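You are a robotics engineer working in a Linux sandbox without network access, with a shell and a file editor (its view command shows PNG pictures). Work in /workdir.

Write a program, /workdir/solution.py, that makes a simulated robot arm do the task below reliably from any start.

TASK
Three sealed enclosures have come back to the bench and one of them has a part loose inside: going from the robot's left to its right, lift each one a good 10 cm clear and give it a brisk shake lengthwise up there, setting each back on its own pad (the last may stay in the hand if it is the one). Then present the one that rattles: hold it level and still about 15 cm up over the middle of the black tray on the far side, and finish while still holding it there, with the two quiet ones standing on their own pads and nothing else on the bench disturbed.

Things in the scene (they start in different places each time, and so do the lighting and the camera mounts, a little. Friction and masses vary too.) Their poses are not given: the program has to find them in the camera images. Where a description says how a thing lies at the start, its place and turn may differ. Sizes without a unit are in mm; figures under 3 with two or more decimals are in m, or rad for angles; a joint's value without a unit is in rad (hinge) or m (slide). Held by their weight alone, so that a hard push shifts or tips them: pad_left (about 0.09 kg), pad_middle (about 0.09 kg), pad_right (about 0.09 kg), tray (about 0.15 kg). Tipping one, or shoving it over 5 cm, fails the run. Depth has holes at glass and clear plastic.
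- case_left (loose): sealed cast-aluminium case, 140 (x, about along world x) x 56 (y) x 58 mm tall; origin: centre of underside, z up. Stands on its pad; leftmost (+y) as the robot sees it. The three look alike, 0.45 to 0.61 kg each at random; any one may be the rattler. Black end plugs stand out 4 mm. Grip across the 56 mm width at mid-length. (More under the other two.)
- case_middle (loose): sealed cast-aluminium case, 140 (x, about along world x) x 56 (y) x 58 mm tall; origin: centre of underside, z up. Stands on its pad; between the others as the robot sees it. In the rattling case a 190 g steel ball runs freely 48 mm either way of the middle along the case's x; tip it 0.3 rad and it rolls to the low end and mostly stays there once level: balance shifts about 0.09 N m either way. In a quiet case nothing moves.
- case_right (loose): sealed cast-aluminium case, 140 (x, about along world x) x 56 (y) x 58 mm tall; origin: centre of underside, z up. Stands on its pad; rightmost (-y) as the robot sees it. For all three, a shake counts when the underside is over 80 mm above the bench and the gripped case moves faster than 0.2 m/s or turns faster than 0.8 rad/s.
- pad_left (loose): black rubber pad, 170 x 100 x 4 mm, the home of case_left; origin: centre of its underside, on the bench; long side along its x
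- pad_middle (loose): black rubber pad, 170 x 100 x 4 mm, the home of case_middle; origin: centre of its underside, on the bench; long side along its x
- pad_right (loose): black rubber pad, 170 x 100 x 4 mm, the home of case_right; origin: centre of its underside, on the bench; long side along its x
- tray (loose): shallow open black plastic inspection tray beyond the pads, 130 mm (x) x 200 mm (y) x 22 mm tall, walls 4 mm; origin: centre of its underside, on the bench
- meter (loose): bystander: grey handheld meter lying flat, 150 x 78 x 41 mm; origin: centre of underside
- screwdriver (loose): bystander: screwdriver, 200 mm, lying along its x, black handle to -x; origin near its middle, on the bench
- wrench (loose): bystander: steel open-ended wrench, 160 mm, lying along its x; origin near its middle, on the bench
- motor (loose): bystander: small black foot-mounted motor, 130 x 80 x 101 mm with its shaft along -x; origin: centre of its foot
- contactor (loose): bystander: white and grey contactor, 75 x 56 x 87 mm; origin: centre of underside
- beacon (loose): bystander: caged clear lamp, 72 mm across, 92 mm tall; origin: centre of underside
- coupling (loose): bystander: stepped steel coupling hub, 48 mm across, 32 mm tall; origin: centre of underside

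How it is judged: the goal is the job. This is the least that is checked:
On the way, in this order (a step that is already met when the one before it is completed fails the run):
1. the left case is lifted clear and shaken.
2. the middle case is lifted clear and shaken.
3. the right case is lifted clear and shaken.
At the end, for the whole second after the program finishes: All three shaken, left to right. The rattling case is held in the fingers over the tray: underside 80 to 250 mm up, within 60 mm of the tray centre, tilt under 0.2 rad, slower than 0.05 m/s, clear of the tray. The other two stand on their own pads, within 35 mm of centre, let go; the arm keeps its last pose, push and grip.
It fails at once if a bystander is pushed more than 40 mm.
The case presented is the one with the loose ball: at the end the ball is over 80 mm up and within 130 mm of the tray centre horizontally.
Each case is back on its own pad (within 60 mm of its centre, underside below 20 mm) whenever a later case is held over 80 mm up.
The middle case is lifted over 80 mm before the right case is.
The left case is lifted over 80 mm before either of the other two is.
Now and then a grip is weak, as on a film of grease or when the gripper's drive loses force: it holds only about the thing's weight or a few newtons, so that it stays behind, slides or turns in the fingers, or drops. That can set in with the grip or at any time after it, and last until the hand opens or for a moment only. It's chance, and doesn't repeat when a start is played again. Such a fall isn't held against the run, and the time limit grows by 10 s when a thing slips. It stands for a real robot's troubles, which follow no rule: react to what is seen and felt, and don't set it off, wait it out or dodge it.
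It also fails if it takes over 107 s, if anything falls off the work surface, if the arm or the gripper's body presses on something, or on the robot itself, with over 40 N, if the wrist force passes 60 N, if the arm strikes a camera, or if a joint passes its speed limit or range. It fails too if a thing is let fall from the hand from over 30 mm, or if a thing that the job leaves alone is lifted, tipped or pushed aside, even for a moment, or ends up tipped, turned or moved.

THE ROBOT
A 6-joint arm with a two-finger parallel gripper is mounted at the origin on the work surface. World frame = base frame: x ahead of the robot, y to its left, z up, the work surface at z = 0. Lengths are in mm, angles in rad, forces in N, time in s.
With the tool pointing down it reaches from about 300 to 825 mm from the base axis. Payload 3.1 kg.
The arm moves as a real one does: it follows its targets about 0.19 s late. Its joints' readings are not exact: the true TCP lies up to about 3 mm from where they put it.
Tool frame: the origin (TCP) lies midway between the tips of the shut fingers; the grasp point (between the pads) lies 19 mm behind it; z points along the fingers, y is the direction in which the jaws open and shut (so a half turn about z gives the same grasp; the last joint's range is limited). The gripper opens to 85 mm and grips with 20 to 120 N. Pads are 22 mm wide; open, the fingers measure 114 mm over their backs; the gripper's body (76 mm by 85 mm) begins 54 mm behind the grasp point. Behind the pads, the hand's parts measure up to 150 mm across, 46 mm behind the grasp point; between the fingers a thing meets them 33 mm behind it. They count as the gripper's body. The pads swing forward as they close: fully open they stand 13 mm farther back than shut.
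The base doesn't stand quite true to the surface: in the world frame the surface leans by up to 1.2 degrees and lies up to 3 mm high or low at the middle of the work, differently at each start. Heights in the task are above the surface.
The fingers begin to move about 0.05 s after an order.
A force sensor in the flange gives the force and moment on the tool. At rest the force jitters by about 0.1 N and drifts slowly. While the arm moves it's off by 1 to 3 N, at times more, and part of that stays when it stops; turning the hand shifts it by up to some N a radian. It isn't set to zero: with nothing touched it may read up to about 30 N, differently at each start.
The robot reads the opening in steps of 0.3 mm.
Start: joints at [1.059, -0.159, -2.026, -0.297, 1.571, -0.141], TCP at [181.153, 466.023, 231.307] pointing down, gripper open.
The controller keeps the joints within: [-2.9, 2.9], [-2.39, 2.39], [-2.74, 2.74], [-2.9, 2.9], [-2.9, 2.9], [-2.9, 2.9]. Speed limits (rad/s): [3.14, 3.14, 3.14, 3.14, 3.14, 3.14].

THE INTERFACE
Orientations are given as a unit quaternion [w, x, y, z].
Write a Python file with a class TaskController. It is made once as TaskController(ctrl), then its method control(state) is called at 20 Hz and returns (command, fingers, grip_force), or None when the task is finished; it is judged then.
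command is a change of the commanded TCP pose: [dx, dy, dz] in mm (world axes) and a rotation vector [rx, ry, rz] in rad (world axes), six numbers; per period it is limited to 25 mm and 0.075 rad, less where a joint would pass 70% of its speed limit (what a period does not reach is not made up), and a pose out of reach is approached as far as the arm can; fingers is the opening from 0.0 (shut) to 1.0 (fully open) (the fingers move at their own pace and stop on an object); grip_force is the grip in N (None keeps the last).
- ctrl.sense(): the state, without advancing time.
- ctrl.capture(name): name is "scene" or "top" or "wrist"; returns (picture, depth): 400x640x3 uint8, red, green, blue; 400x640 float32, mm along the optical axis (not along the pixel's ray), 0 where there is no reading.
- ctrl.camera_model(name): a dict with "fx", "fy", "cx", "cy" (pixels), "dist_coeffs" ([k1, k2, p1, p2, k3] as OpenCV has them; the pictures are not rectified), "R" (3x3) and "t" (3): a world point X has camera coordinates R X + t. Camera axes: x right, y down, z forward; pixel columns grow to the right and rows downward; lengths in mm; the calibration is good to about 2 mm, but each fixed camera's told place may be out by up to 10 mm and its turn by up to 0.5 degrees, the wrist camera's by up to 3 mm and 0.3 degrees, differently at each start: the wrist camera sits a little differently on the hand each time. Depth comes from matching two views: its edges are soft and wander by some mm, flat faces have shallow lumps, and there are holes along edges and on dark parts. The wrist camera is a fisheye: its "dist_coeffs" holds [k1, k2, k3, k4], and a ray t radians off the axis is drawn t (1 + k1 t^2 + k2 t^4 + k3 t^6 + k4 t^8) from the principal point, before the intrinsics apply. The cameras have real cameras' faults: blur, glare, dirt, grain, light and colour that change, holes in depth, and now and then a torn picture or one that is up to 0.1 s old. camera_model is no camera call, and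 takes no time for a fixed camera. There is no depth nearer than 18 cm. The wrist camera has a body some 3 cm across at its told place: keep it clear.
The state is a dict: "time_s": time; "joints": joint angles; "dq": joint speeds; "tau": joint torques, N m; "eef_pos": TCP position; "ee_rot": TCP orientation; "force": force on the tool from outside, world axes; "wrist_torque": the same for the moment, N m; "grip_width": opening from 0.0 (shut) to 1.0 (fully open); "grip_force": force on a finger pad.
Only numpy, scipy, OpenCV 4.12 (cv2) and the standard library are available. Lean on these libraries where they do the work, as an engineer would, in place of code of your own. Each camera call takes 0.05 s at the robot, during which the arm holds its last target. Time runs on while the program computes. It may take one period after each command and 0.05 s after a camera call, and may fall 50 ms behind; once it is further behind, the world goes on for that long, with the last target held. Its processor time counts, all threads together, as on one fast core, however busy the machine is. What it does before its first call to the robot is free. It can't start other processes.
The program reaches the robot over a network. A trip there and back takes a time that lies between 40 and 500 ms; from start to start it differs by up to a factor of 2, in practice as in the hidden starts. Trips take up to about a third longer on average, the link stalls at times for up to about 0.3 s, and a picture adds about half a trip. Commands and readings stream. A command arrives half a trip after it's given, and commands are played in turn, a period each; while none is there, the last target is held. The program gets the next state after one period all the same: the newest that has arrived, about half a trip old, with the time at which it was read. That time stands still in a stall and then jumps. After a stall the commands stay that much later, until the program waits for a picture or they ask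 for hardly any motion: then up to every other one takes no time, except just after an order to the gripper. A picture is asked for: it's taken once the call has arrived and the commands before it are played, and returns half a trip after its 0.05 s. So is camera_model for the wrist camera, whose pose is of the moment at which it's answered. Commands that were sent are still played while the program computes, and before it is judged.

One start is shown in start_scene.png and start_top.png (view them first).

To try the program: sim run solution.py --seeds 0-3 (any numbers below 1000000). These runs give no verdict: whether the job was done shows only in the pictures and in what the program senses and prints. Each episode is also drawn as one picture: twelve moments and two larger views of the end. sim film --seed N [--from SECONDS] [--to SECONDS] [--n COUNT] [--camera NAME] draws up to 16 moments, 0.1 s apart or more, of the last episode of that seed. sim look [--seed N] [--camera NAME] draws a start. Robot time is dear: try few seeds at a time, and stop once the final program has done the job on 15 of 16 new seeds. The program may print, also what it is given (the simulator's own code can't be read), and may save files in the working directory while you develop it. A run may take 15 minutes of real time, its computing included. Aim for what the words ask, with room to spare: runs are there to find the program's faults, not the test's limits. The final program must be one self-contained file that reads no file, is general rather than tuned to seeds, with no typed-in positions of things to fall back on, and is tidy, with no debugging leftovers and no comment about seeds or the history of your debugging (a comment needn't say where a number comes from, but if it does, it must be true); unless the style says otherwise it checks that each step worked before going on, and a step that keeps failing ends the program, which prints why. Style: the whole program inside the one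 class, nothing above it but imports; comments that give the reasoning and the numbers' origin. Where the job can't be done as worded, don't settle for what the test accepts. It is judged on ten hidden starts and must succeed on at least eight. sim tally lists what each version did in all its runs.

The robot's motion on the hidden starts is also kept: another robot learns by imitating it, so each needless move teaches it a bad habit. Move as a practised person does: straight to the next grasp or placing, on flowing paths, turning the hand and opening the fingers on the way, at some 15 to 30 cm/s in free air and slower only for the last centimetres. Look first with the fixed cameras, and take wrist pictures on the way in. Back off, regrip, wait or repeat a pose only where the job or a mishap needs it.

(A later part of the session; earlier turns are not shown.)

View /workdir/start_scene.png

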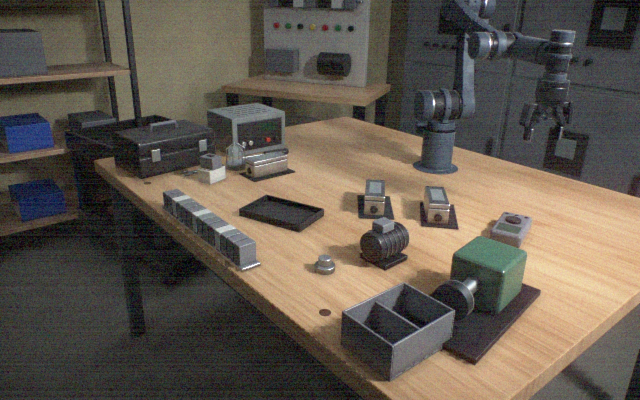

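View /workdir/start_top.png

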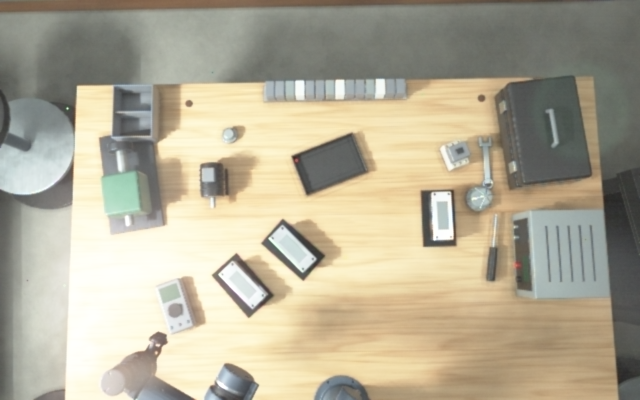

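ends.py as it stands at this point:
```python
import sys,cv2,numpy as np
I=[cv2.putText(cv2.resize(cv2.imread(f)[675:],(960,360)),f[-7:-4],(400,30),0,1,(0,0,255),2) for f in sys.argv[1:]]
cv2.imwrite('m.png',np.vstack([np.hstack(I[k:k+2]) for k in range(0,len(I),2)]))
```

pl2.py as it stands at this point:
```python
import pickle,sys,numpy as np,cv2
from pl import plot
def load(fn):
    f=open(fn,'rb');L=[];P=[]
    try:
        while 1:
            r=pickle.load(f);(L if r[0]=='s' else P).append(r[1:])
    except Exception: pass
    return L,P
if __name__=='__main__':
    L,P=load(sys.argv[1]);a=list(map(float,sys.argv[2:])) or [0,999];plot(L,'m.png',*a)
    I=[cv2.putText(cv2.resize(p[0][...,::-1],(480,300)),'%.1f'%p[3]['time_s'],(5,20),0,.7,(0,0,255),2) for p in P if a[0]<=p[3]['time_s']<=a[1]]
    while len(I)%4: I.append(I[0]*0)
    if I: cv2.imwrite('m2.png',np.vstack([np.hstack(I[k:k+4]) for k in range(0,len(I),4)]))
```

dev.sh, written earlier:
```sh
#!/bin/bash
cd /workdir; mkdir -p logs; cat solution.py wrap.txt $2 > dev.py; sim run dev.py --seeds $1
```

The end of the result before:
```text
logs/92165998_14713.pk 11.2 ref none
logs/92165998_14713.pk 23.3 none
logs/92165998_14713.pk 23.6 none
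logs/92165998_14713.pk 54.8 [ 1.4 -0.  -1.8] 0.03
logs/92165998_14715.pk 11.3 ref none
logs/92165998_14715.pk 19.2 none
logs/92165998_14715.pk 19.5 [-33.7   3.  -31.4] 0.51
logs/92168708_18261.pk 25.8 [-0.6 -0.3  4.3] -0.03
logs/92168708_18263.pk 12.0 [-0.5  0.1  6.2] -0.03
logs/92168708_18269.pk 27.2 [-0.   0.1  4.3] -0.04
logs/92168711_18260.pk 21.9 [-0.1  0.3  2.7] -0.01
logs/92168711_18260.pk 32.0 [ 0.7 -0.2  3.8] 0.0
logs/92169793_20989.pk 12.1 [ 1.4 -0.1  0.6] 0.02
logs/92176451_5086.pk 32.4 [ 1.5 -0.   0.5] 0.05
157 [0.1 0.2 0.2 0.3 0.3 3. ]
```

```bash
cd /workdir; sim run solution.py --seeds 400-407 > r4.txt; grep -vE "printed|drawn" r4.txt | sed 's/peaks.*limit)//'; python3 ends.py pics/film_*_40?.png
```

View /workdir/m.png

```text
seed 400: ran (41.68 s, 0.2 s of it while the program computed)
  : {'wrist_N': 14.85, 'joint_speed': 0.56}
    The left case is shaken; its balance shifts by 0.00 N m.
    The middle case is shaken; its balance shifts by -0.01 N m.
    The case has moved in the fingers: 2 mm along, -0 mm down, -0.02 rad.
    The right case is shaken; its balance shifts by 0.14 N m.
    Presenting the right case.
seed 401: ran (41.13 s, 0.14 s of it while the program computed)
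  : {'wrist_N': 10.2, 'joint_speed': 0.54}
    The left case is shaken; its balance shifts by -0.00 N m.
    The middle case is shaken; its balance shifts by -0.01 N m.
    The right case is shaken; its balance shifts by 0.17 N m.
    Presenting the right case.
seed 402: ran (38.57 s, 0.17 s of it while the program computed)
  : {'wrist_N': 11.72, 'joint_speed': 0.49}
    The left case is shaken; its balance shifts by 0.19 N m.
    The middle case is shaken.
    The right case is shaken.
    Presenting the left case.
seed 403: ran (42.33 s, 0.17 s of it while the program computed)
  : {'wrist_N': 9.85, 'joint_speed': 0.53}
    The left case is shaken; its balance shifts by -0.01 N m.
    The case has moved in the fingers: 0 mm along, -1 mm down, -0.04 rad.
    The middle case is shaken; its balance shifts by -0.04 N m.
    The case has moved in the fingers: 1 mm along, 3 mm down, 0.03 rad.
    The right case is shaken; its balance shifts by 0.17 N m.
    Presenting the right case.
seed 404: ran (42.69 s, 0.11 s of it while the program computed)
  : {'wrist_N': 13.98, 'joint_speed': 0.57}
    The left case is shaken; its balance shifts by -0.02 N m.
    The middle case is shaken; its balance shifts by 0.19 N m.
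    The right case is shaken.
    Presenting the middle case.
seed 405: ran (43.1 s, 0.1 s of it while the program computed)
  : {'wrist_N': 13.04, 'joint_speed': 0.55}
    The left case is shaken; its balance shifts by 0.00 N m.
    The middle case is shaken; its balance shifts by 0.18 N m.
    The grip on the right case has gone weak: letting go of it.
    The right case is shaken.
    Presenting the middle case.
seed 406: ran (50.83 s, 0.15 s of it while the program computed)
  : {'wrist_N': 17.62, 'joint_speed': 0.53}
    The left case is shaken; its balance shifts by 0.18 N m.
    The middle case is shaken.
    The right case is shaken.
    Presenting the left case.
seed 407: ran (41.86 s, 0.17 s of it while the program computed)
  : {'wrist_N': 16.37, 'joint_speed': 0.52}
    The left case is shaken; its balance shifts by -0.01 N m.
    The middle case is shaken; its balance shifts by -0.01 N m.
    The right case is shaken; its balance shifts by 0.16 N m.
    Presenting the right case.
8 run
```

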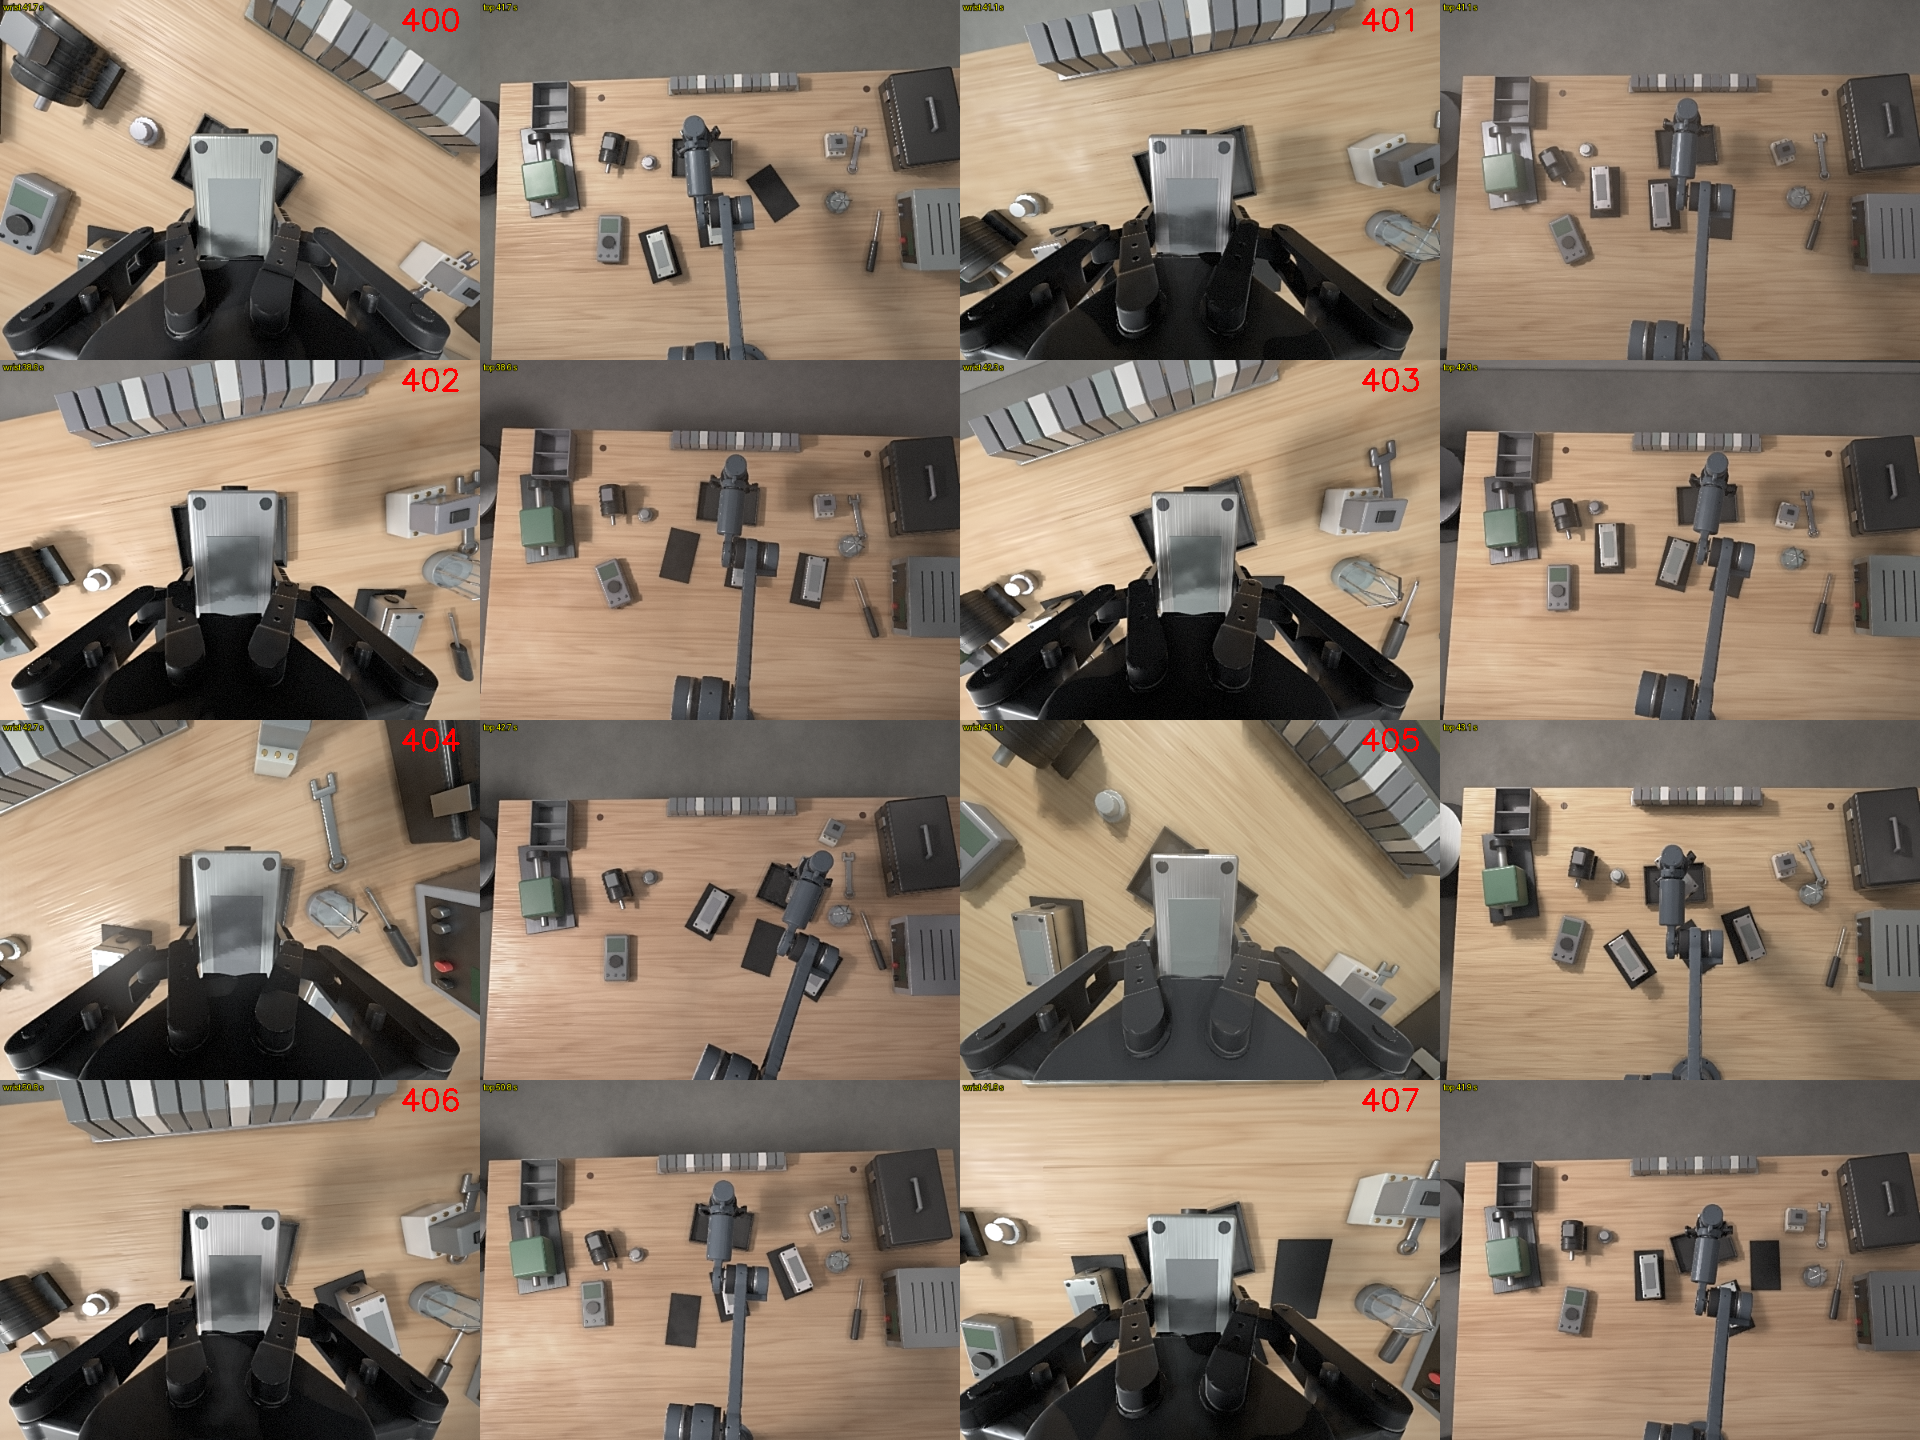

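```bash
cd /workdir; sim run solution.py --seeds 408-415 > r5.txt; grep -vE "printed|drawn" r5.txt | sed 's/peaks.*limit)//'; python3 ends.py $(grep -o '/workdir/pics/.*png' r5.txt); cp m.png m3.png; ./dev.sh 406-406 | cut -c1-110; python3 pl2.py $(ls -t logs/*.pk | head -1)
```

View /workdir/m3.png

View /workdir/m2.png

```text
seed 408: ran (44.63 s, 0.16 s of it while the program computed)
  : {'wrist_N': 13.94, 'joint_speed': 0.53}
    The left case is shaken; its balance shifts by 0.01 N m.
    The grip on the middle case has gone weak: letting go of it.
    The middle case is shaken; its balance shifts by 0.18 N m.
    The case has moved in the fingers: 1 mm along, 3 mm down, 0.02 rad.
    The right case is shaken.
    Presenting the middle case.
seed 409: ran (41.69 s, 0.17 s of it while the program computed)
  : {'wrist_N': 13.67, 'joint_speed': 0.55}
    The left case is shaken; its balance shifts by 0.00 N m.
    The case has moved in the fingers: 1 mm along, 1 mm down, -0.02 rad.
    The middle case is shaken; its balance shifts by 0.17 N m.
    The right case is shaken.
    Presenting the middle case.
seed 410: ran (43.43 s, 0.18 s of it while the program computed)
  : {'wrist_N': 20.64, 'joint_speed': 0.53}
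    The left case is shaken; its balance shifts by -0.00 N m.
    The middle case is shaken; its balance shifts by -0.03 N m.
    The right case is shaken; its balance shifts by 0.15 N m.
    Presenting the right case.
seed 411: ran (40.16 s, 0.15 s of it while the program computed)
  : {'wrist_N': 18.28, 'joint_speed': 0.52}
    The left case is shaken; its balance shifts by 0.17 N m.
    The middle case is shaken.
    The right case is shaken.
    Presenting the left case.
seed 412: ran (42.63 s, 0.12 s of it while the program computed)
  : {'wrist_N': 15.23, 'joint_speed': 0.56}
    The left case is shaken; its balance shifts by -0.00 N m.
    The middle case is shaken; its balance shifts by -0.02 N m.
    The case has moved in the fingers: -1 mm along, 7 mm down, 0.03 rad.
    The right case is shaken; its balance shifts by 0.16 N m.
    Presenting the right case.
seed 413: ran (46.18 s, 0.1 s of it while the program computed)
  : {'wrist_N': 13.39, 'joint_speed': 0.54}
    The left case is shaken; its balance shifts by -0.01 N m.
    The middle case is shaken; its balance shifts by -0.01 N m.
    The right case is shaken; its balance shifts by 0.17 N m.
    Presenting the right case.
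seed 414: ran (41.96 s, 0.1 s of it while the program computed)
  : {'wrist_N': 12.98, 'joint_speed': 0.55}
    The left case is shaken; its balance shifts by -0.01 N m.
    The middle case is shaken; its balance shifts by 0.00 N m.
    The right case is shaken; its balance shifts by 0.17 N m.
    Presenting the right case.
seed 415: ran (43.28 s, 0.13 s of it while the program computed)
  : {'wrist_N': 14.77, 'joint_speed': 0.55}
    The left case is shaken; its balance shifts by 0.00 N m.
    The middle case is shaken; its balance shifts by 0.02 N m.
    The right case is shaken; its balance shifts by 0.16 N m.
    Presenting the right case.
8 run
seed 406: ran (50.15 s, 0.09 s of it while the program computed)
  peaks (forces smoothed over 0.04 s; joint_speed as a share of its limit): {'wrist_N': 24.25, 'joint_speed': 
  printed:
    /workdir/logs/92192049_21755.pk
    3.0 look left False True [419.5  141.5   68.31] [-3.13  0.01 -0.07] 0.0 40.0 80.0 
    4.8   inhand None
    11.9 shift 0.176
    12.2   inhand None
    12.5   inhand None
    12.5 The left case is shaken; its balance shifts by 0.18 N m.
    20.2 look middle False True [494.   -18.    65.98] [-3.13  0.    0.15] 0.0 40.0 80.0 
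    22.0   inhand (array([ 60.13,   2.05, -38.01]), 0.01)
    25.5   inhand None
    25.8   inhand None
    25.8 The middle case is shaken.
    34.0 look right False True [ 560.25 -227.75   63.29] [-3.13  0.    0.39] 0.0 40.0 80.0 
    35.8   inhand (array([ 58.11,   2.27, -38.66]), 0.06)
    39.3   inhand (array([ 57.92,   2.34, -38.19]), 0.06)
    39.4 The right case is shaken.
    44.4 look left False True [420.   140.    68.16] [-3.13  0.01 -0.07] 0.0 40.0 80.0 
    46.1   inhand (array([ 62.59,   1.74, -38.91]), 0.02)
    48.6   inhand (array([ 63.19,   1.76, -39.01]), 0.04)
    48.7 Presenting the left case.
seed 406 drawn, picture: /workdir/pics/film_70_406.png
1 run
```

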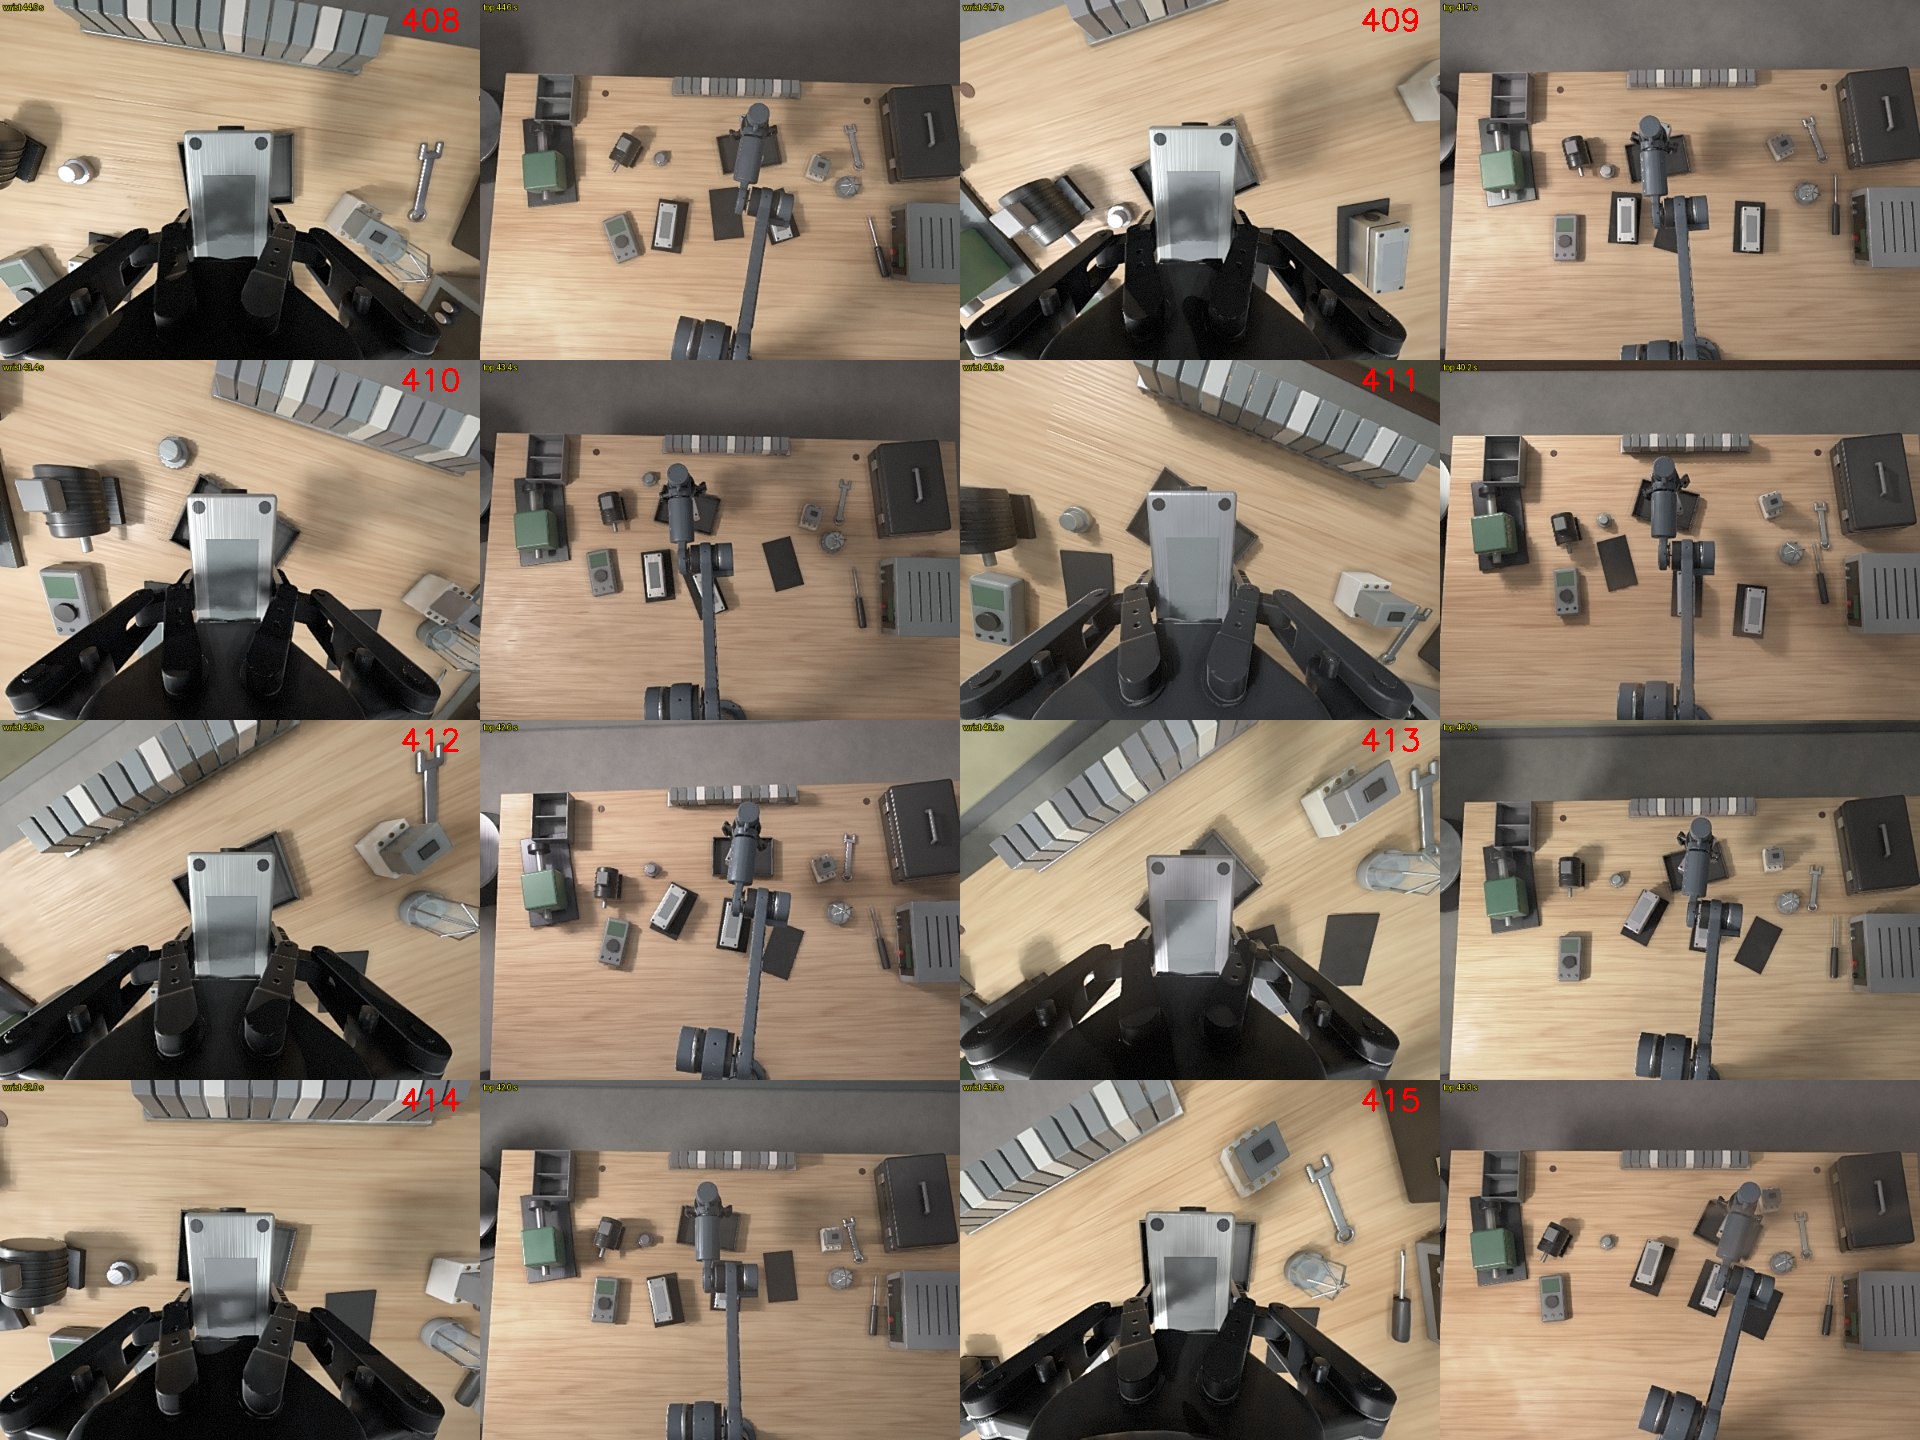

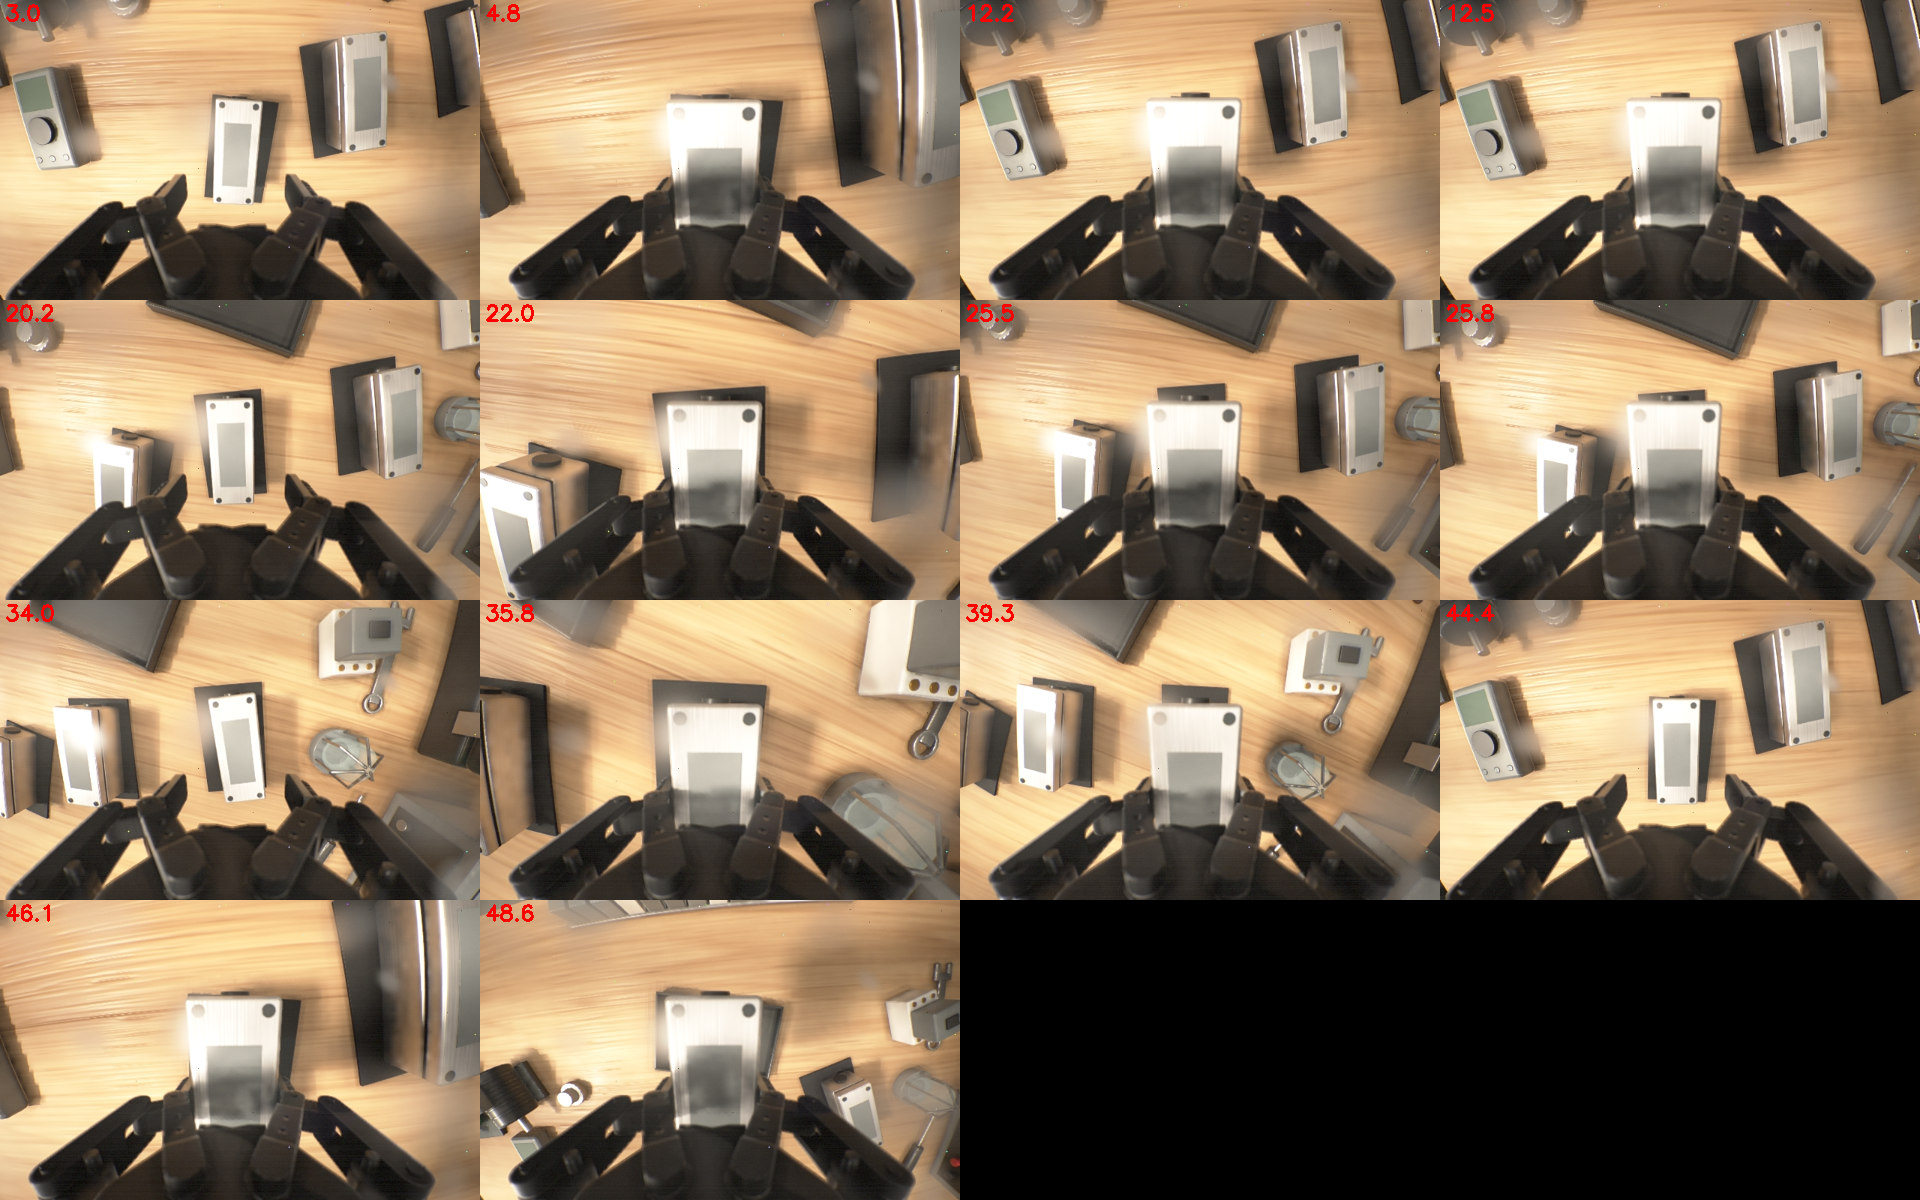

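```bash
cd /workdir; mkdir -p dev && mv base*.py exp*.py probe.py t?.py v.py pl*.py ends.py dev.py dev.sh *.txt m*.png data logs dev/ ; rm -rf __pycache__; ls; grep -niE "seed|dbg|debug|open\(|pickle" solution.py; awk 'length>120' solution.py | wc -l; wc -l solution.py; sim tally | tail -20
```

```text
dev
pics
solution.py
start_scene.png
start_top.png
0
871 solution.py
versions 1-3: 12 runs
version 4, exp.py: 1 runs, on seeds 3; peak wrist force 58 N, highest fall 2 mm, largest shift of a thing to be left alone 61 mm
version 5, exp2.py: 2 runs, on seeds 8,11; peak wrist force 60 N, highest fall 1 mm, largest shift of a thing to be left alone 9 mm
version 6, dev.py: 3 runs, on seeds 1-3; peak wrist force 40 N, highest fall 3 mm, largest shift of a thing to be left alone 363 mm
version 7, dev.py: 2 runs, on seeds 5-6; peak wrist force 61 N, highest fall 104 mm, largest shift of a thing to be left alone 343 mm
version 8, dev.py: 12 runs, on seeds 100-111; peak wrist force 34 N, highest fall 3 mm, largest shift of a thing to be left alone 457 mm
version 9, dev.py: 2 runs, on seeds 5-6; peak wrist force 13 N, highest fall 88 mm, largest shift of a thing to be left alone 475 mm
version 10, dev.py: 2 runs, on seeds 5-6; peak wrist force 22 N, highest fall 88 mm, largest shift of a thing to be left alone 351 mm
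version 11, solution.py: 8 runs, on seeds 200-207; peak wrist force 24 N, highest fall 3 mm, largest shift of a thing to be left alone 380 mm
version 12, solution.py: 8 runs, on seeds 300-307; peak wrist force 31 N, highest fall 3 mm, largest shift of a thing to be left alone 512 mm
version 13, dev.py: 1 runs, on seeds 300; peak wrist force 32 N, highest fall 6 mm, largest shift of a thing to be left alone 288 mm
version 14, solution.py as it stands: 16 runs, on seeds 400-415; peak wrist force 21 N, highest fall 3 mm, largest shift of a thing to be left alone 428 mm
version 15, dev.py: 1 runs, on seeds 406; peak wrist force 24 N, highest fall 3 mm, largest shift of a thing to be left alone 404 mm
```

```bash
cd /workdir/dev; python3 - <<'E'
from pl2 import load
import numpy as np
for f,home,t in(('92184954_30705',(543,24,63.45),288),('92192049_21755',(419.5,141.5,68.3),404)):
    L,_=load(f'logs/{f}.pk');print('rattler carried',np.linalg.norm(L[-1][1]['eef_pos']+(0,0,40)-home).round(),'tally',t)
E
cd ..; for s in $(seq 400 415); do sim film --seed $s --camera top --n 2 | grep -o '/workdir.*png'; done > dev/f.txt; python3 - <<'E'
import cv2,numpy as np
o=[]
for f in open('dev/f.txt').read().split():
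    im=cv2.imread(f);h,w=im.shape[:2]
    if not o:print(im.shape)
    cw=w//2 if w/h<3.5 else w//4
    a,b=(cv2.cvtColor(x,cv2.COLOR_BGR2GRAY) for x in(im[:,:cw],im[:,cw:2*cw]))
    o.append(cv2.resize(np.dstack([b,b,a]),(480,360)))
cv2.imwrite('dev/m.png',np.vstack([np.hstack(o[k:k+4]) for k in range(0,16,4)]))
E
```

View /workdir/dev/m.png

```text
rattler carried 239.0 tally 288
rattler carried 351.0 tally 404
(450, 1200, 3)
```

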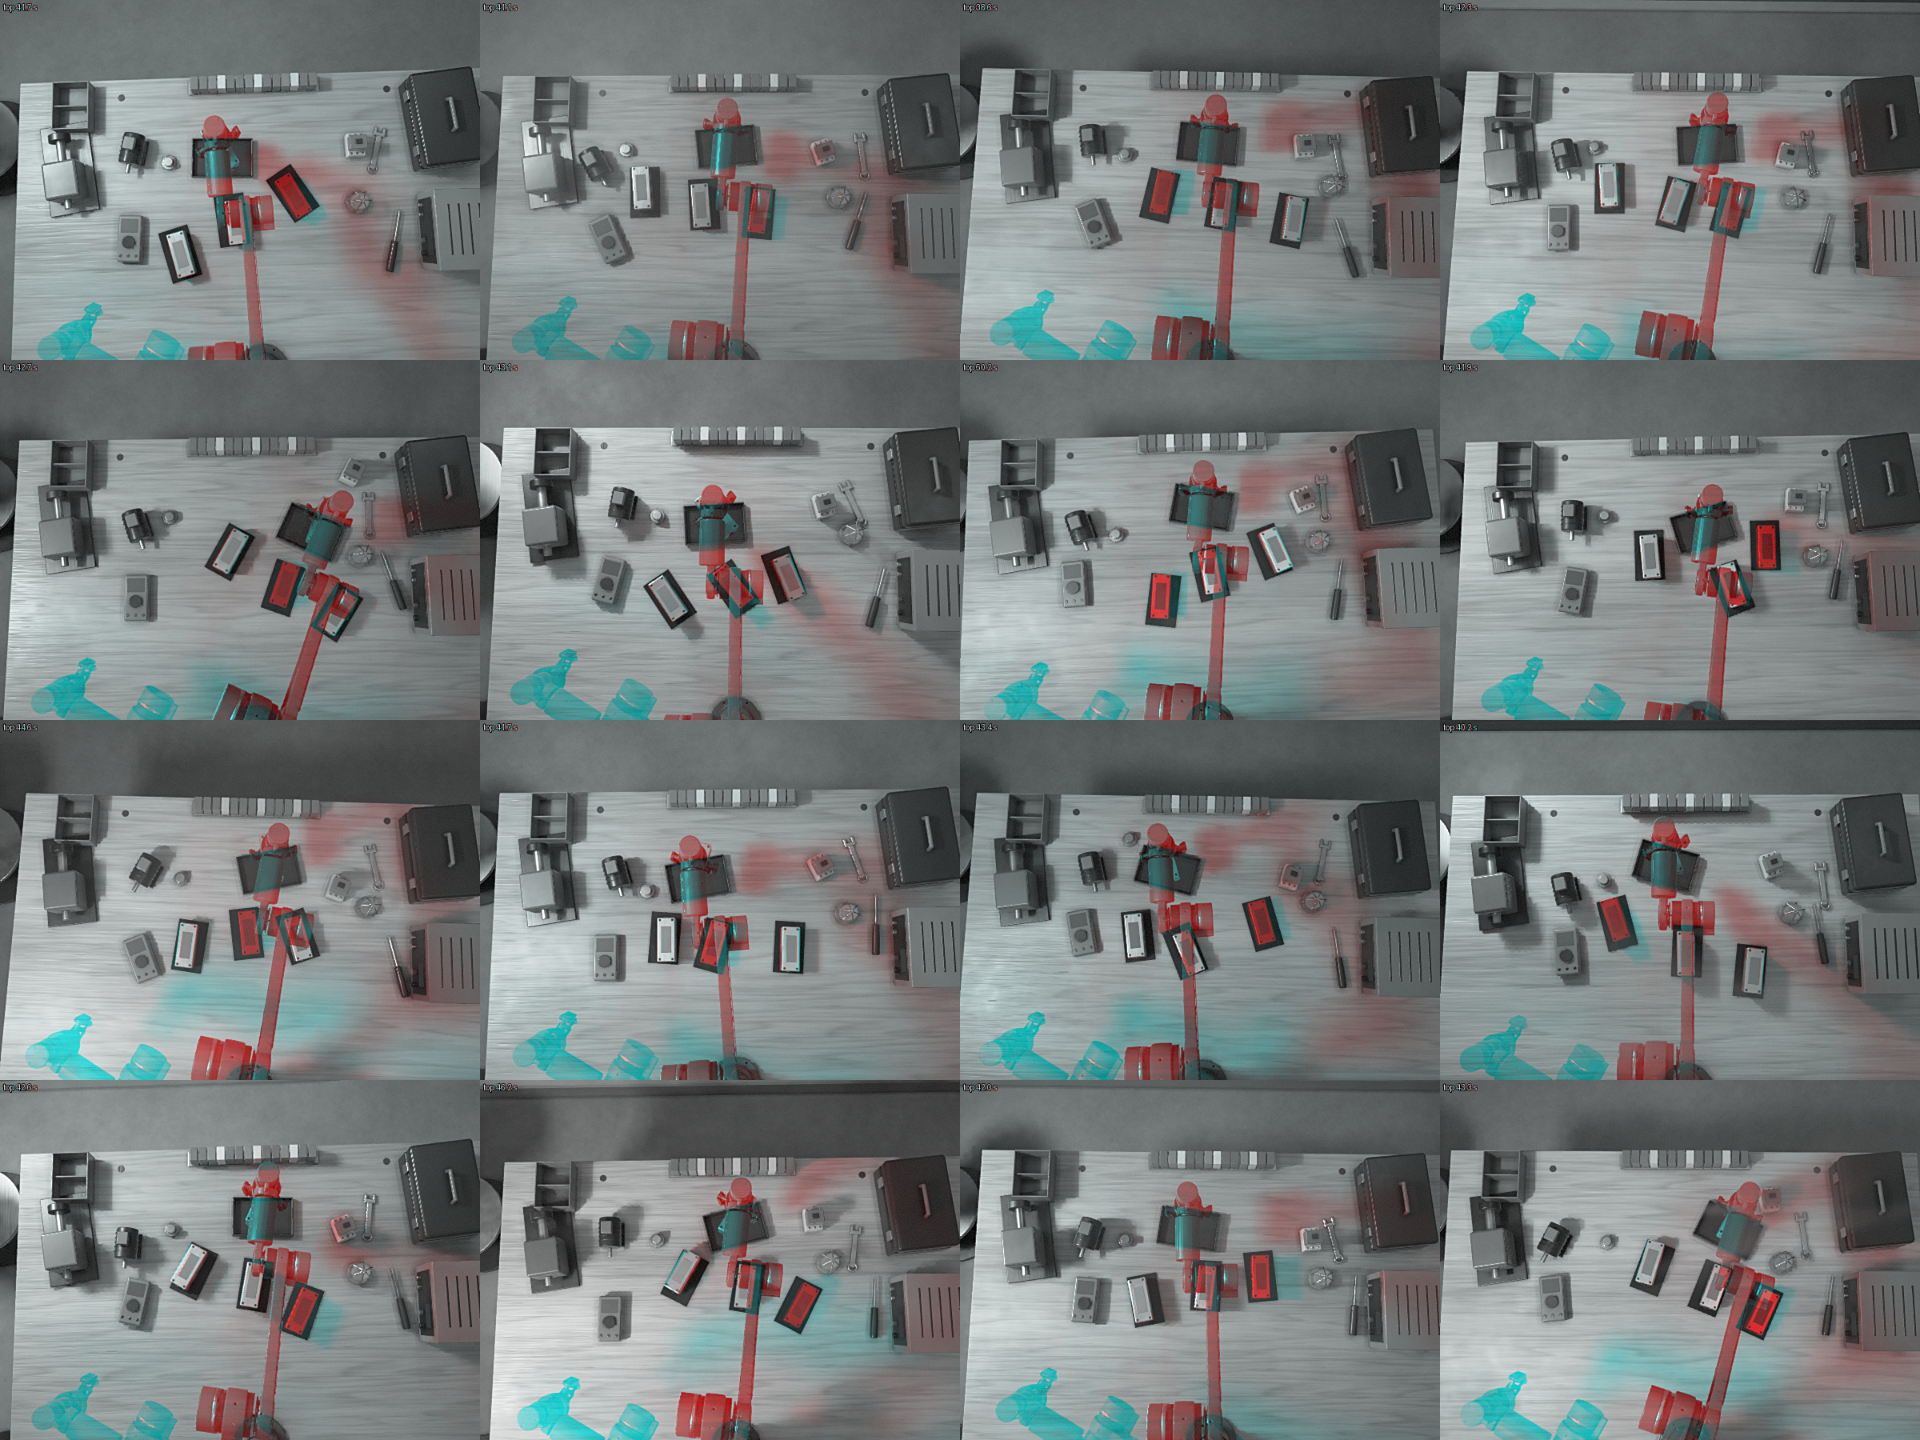

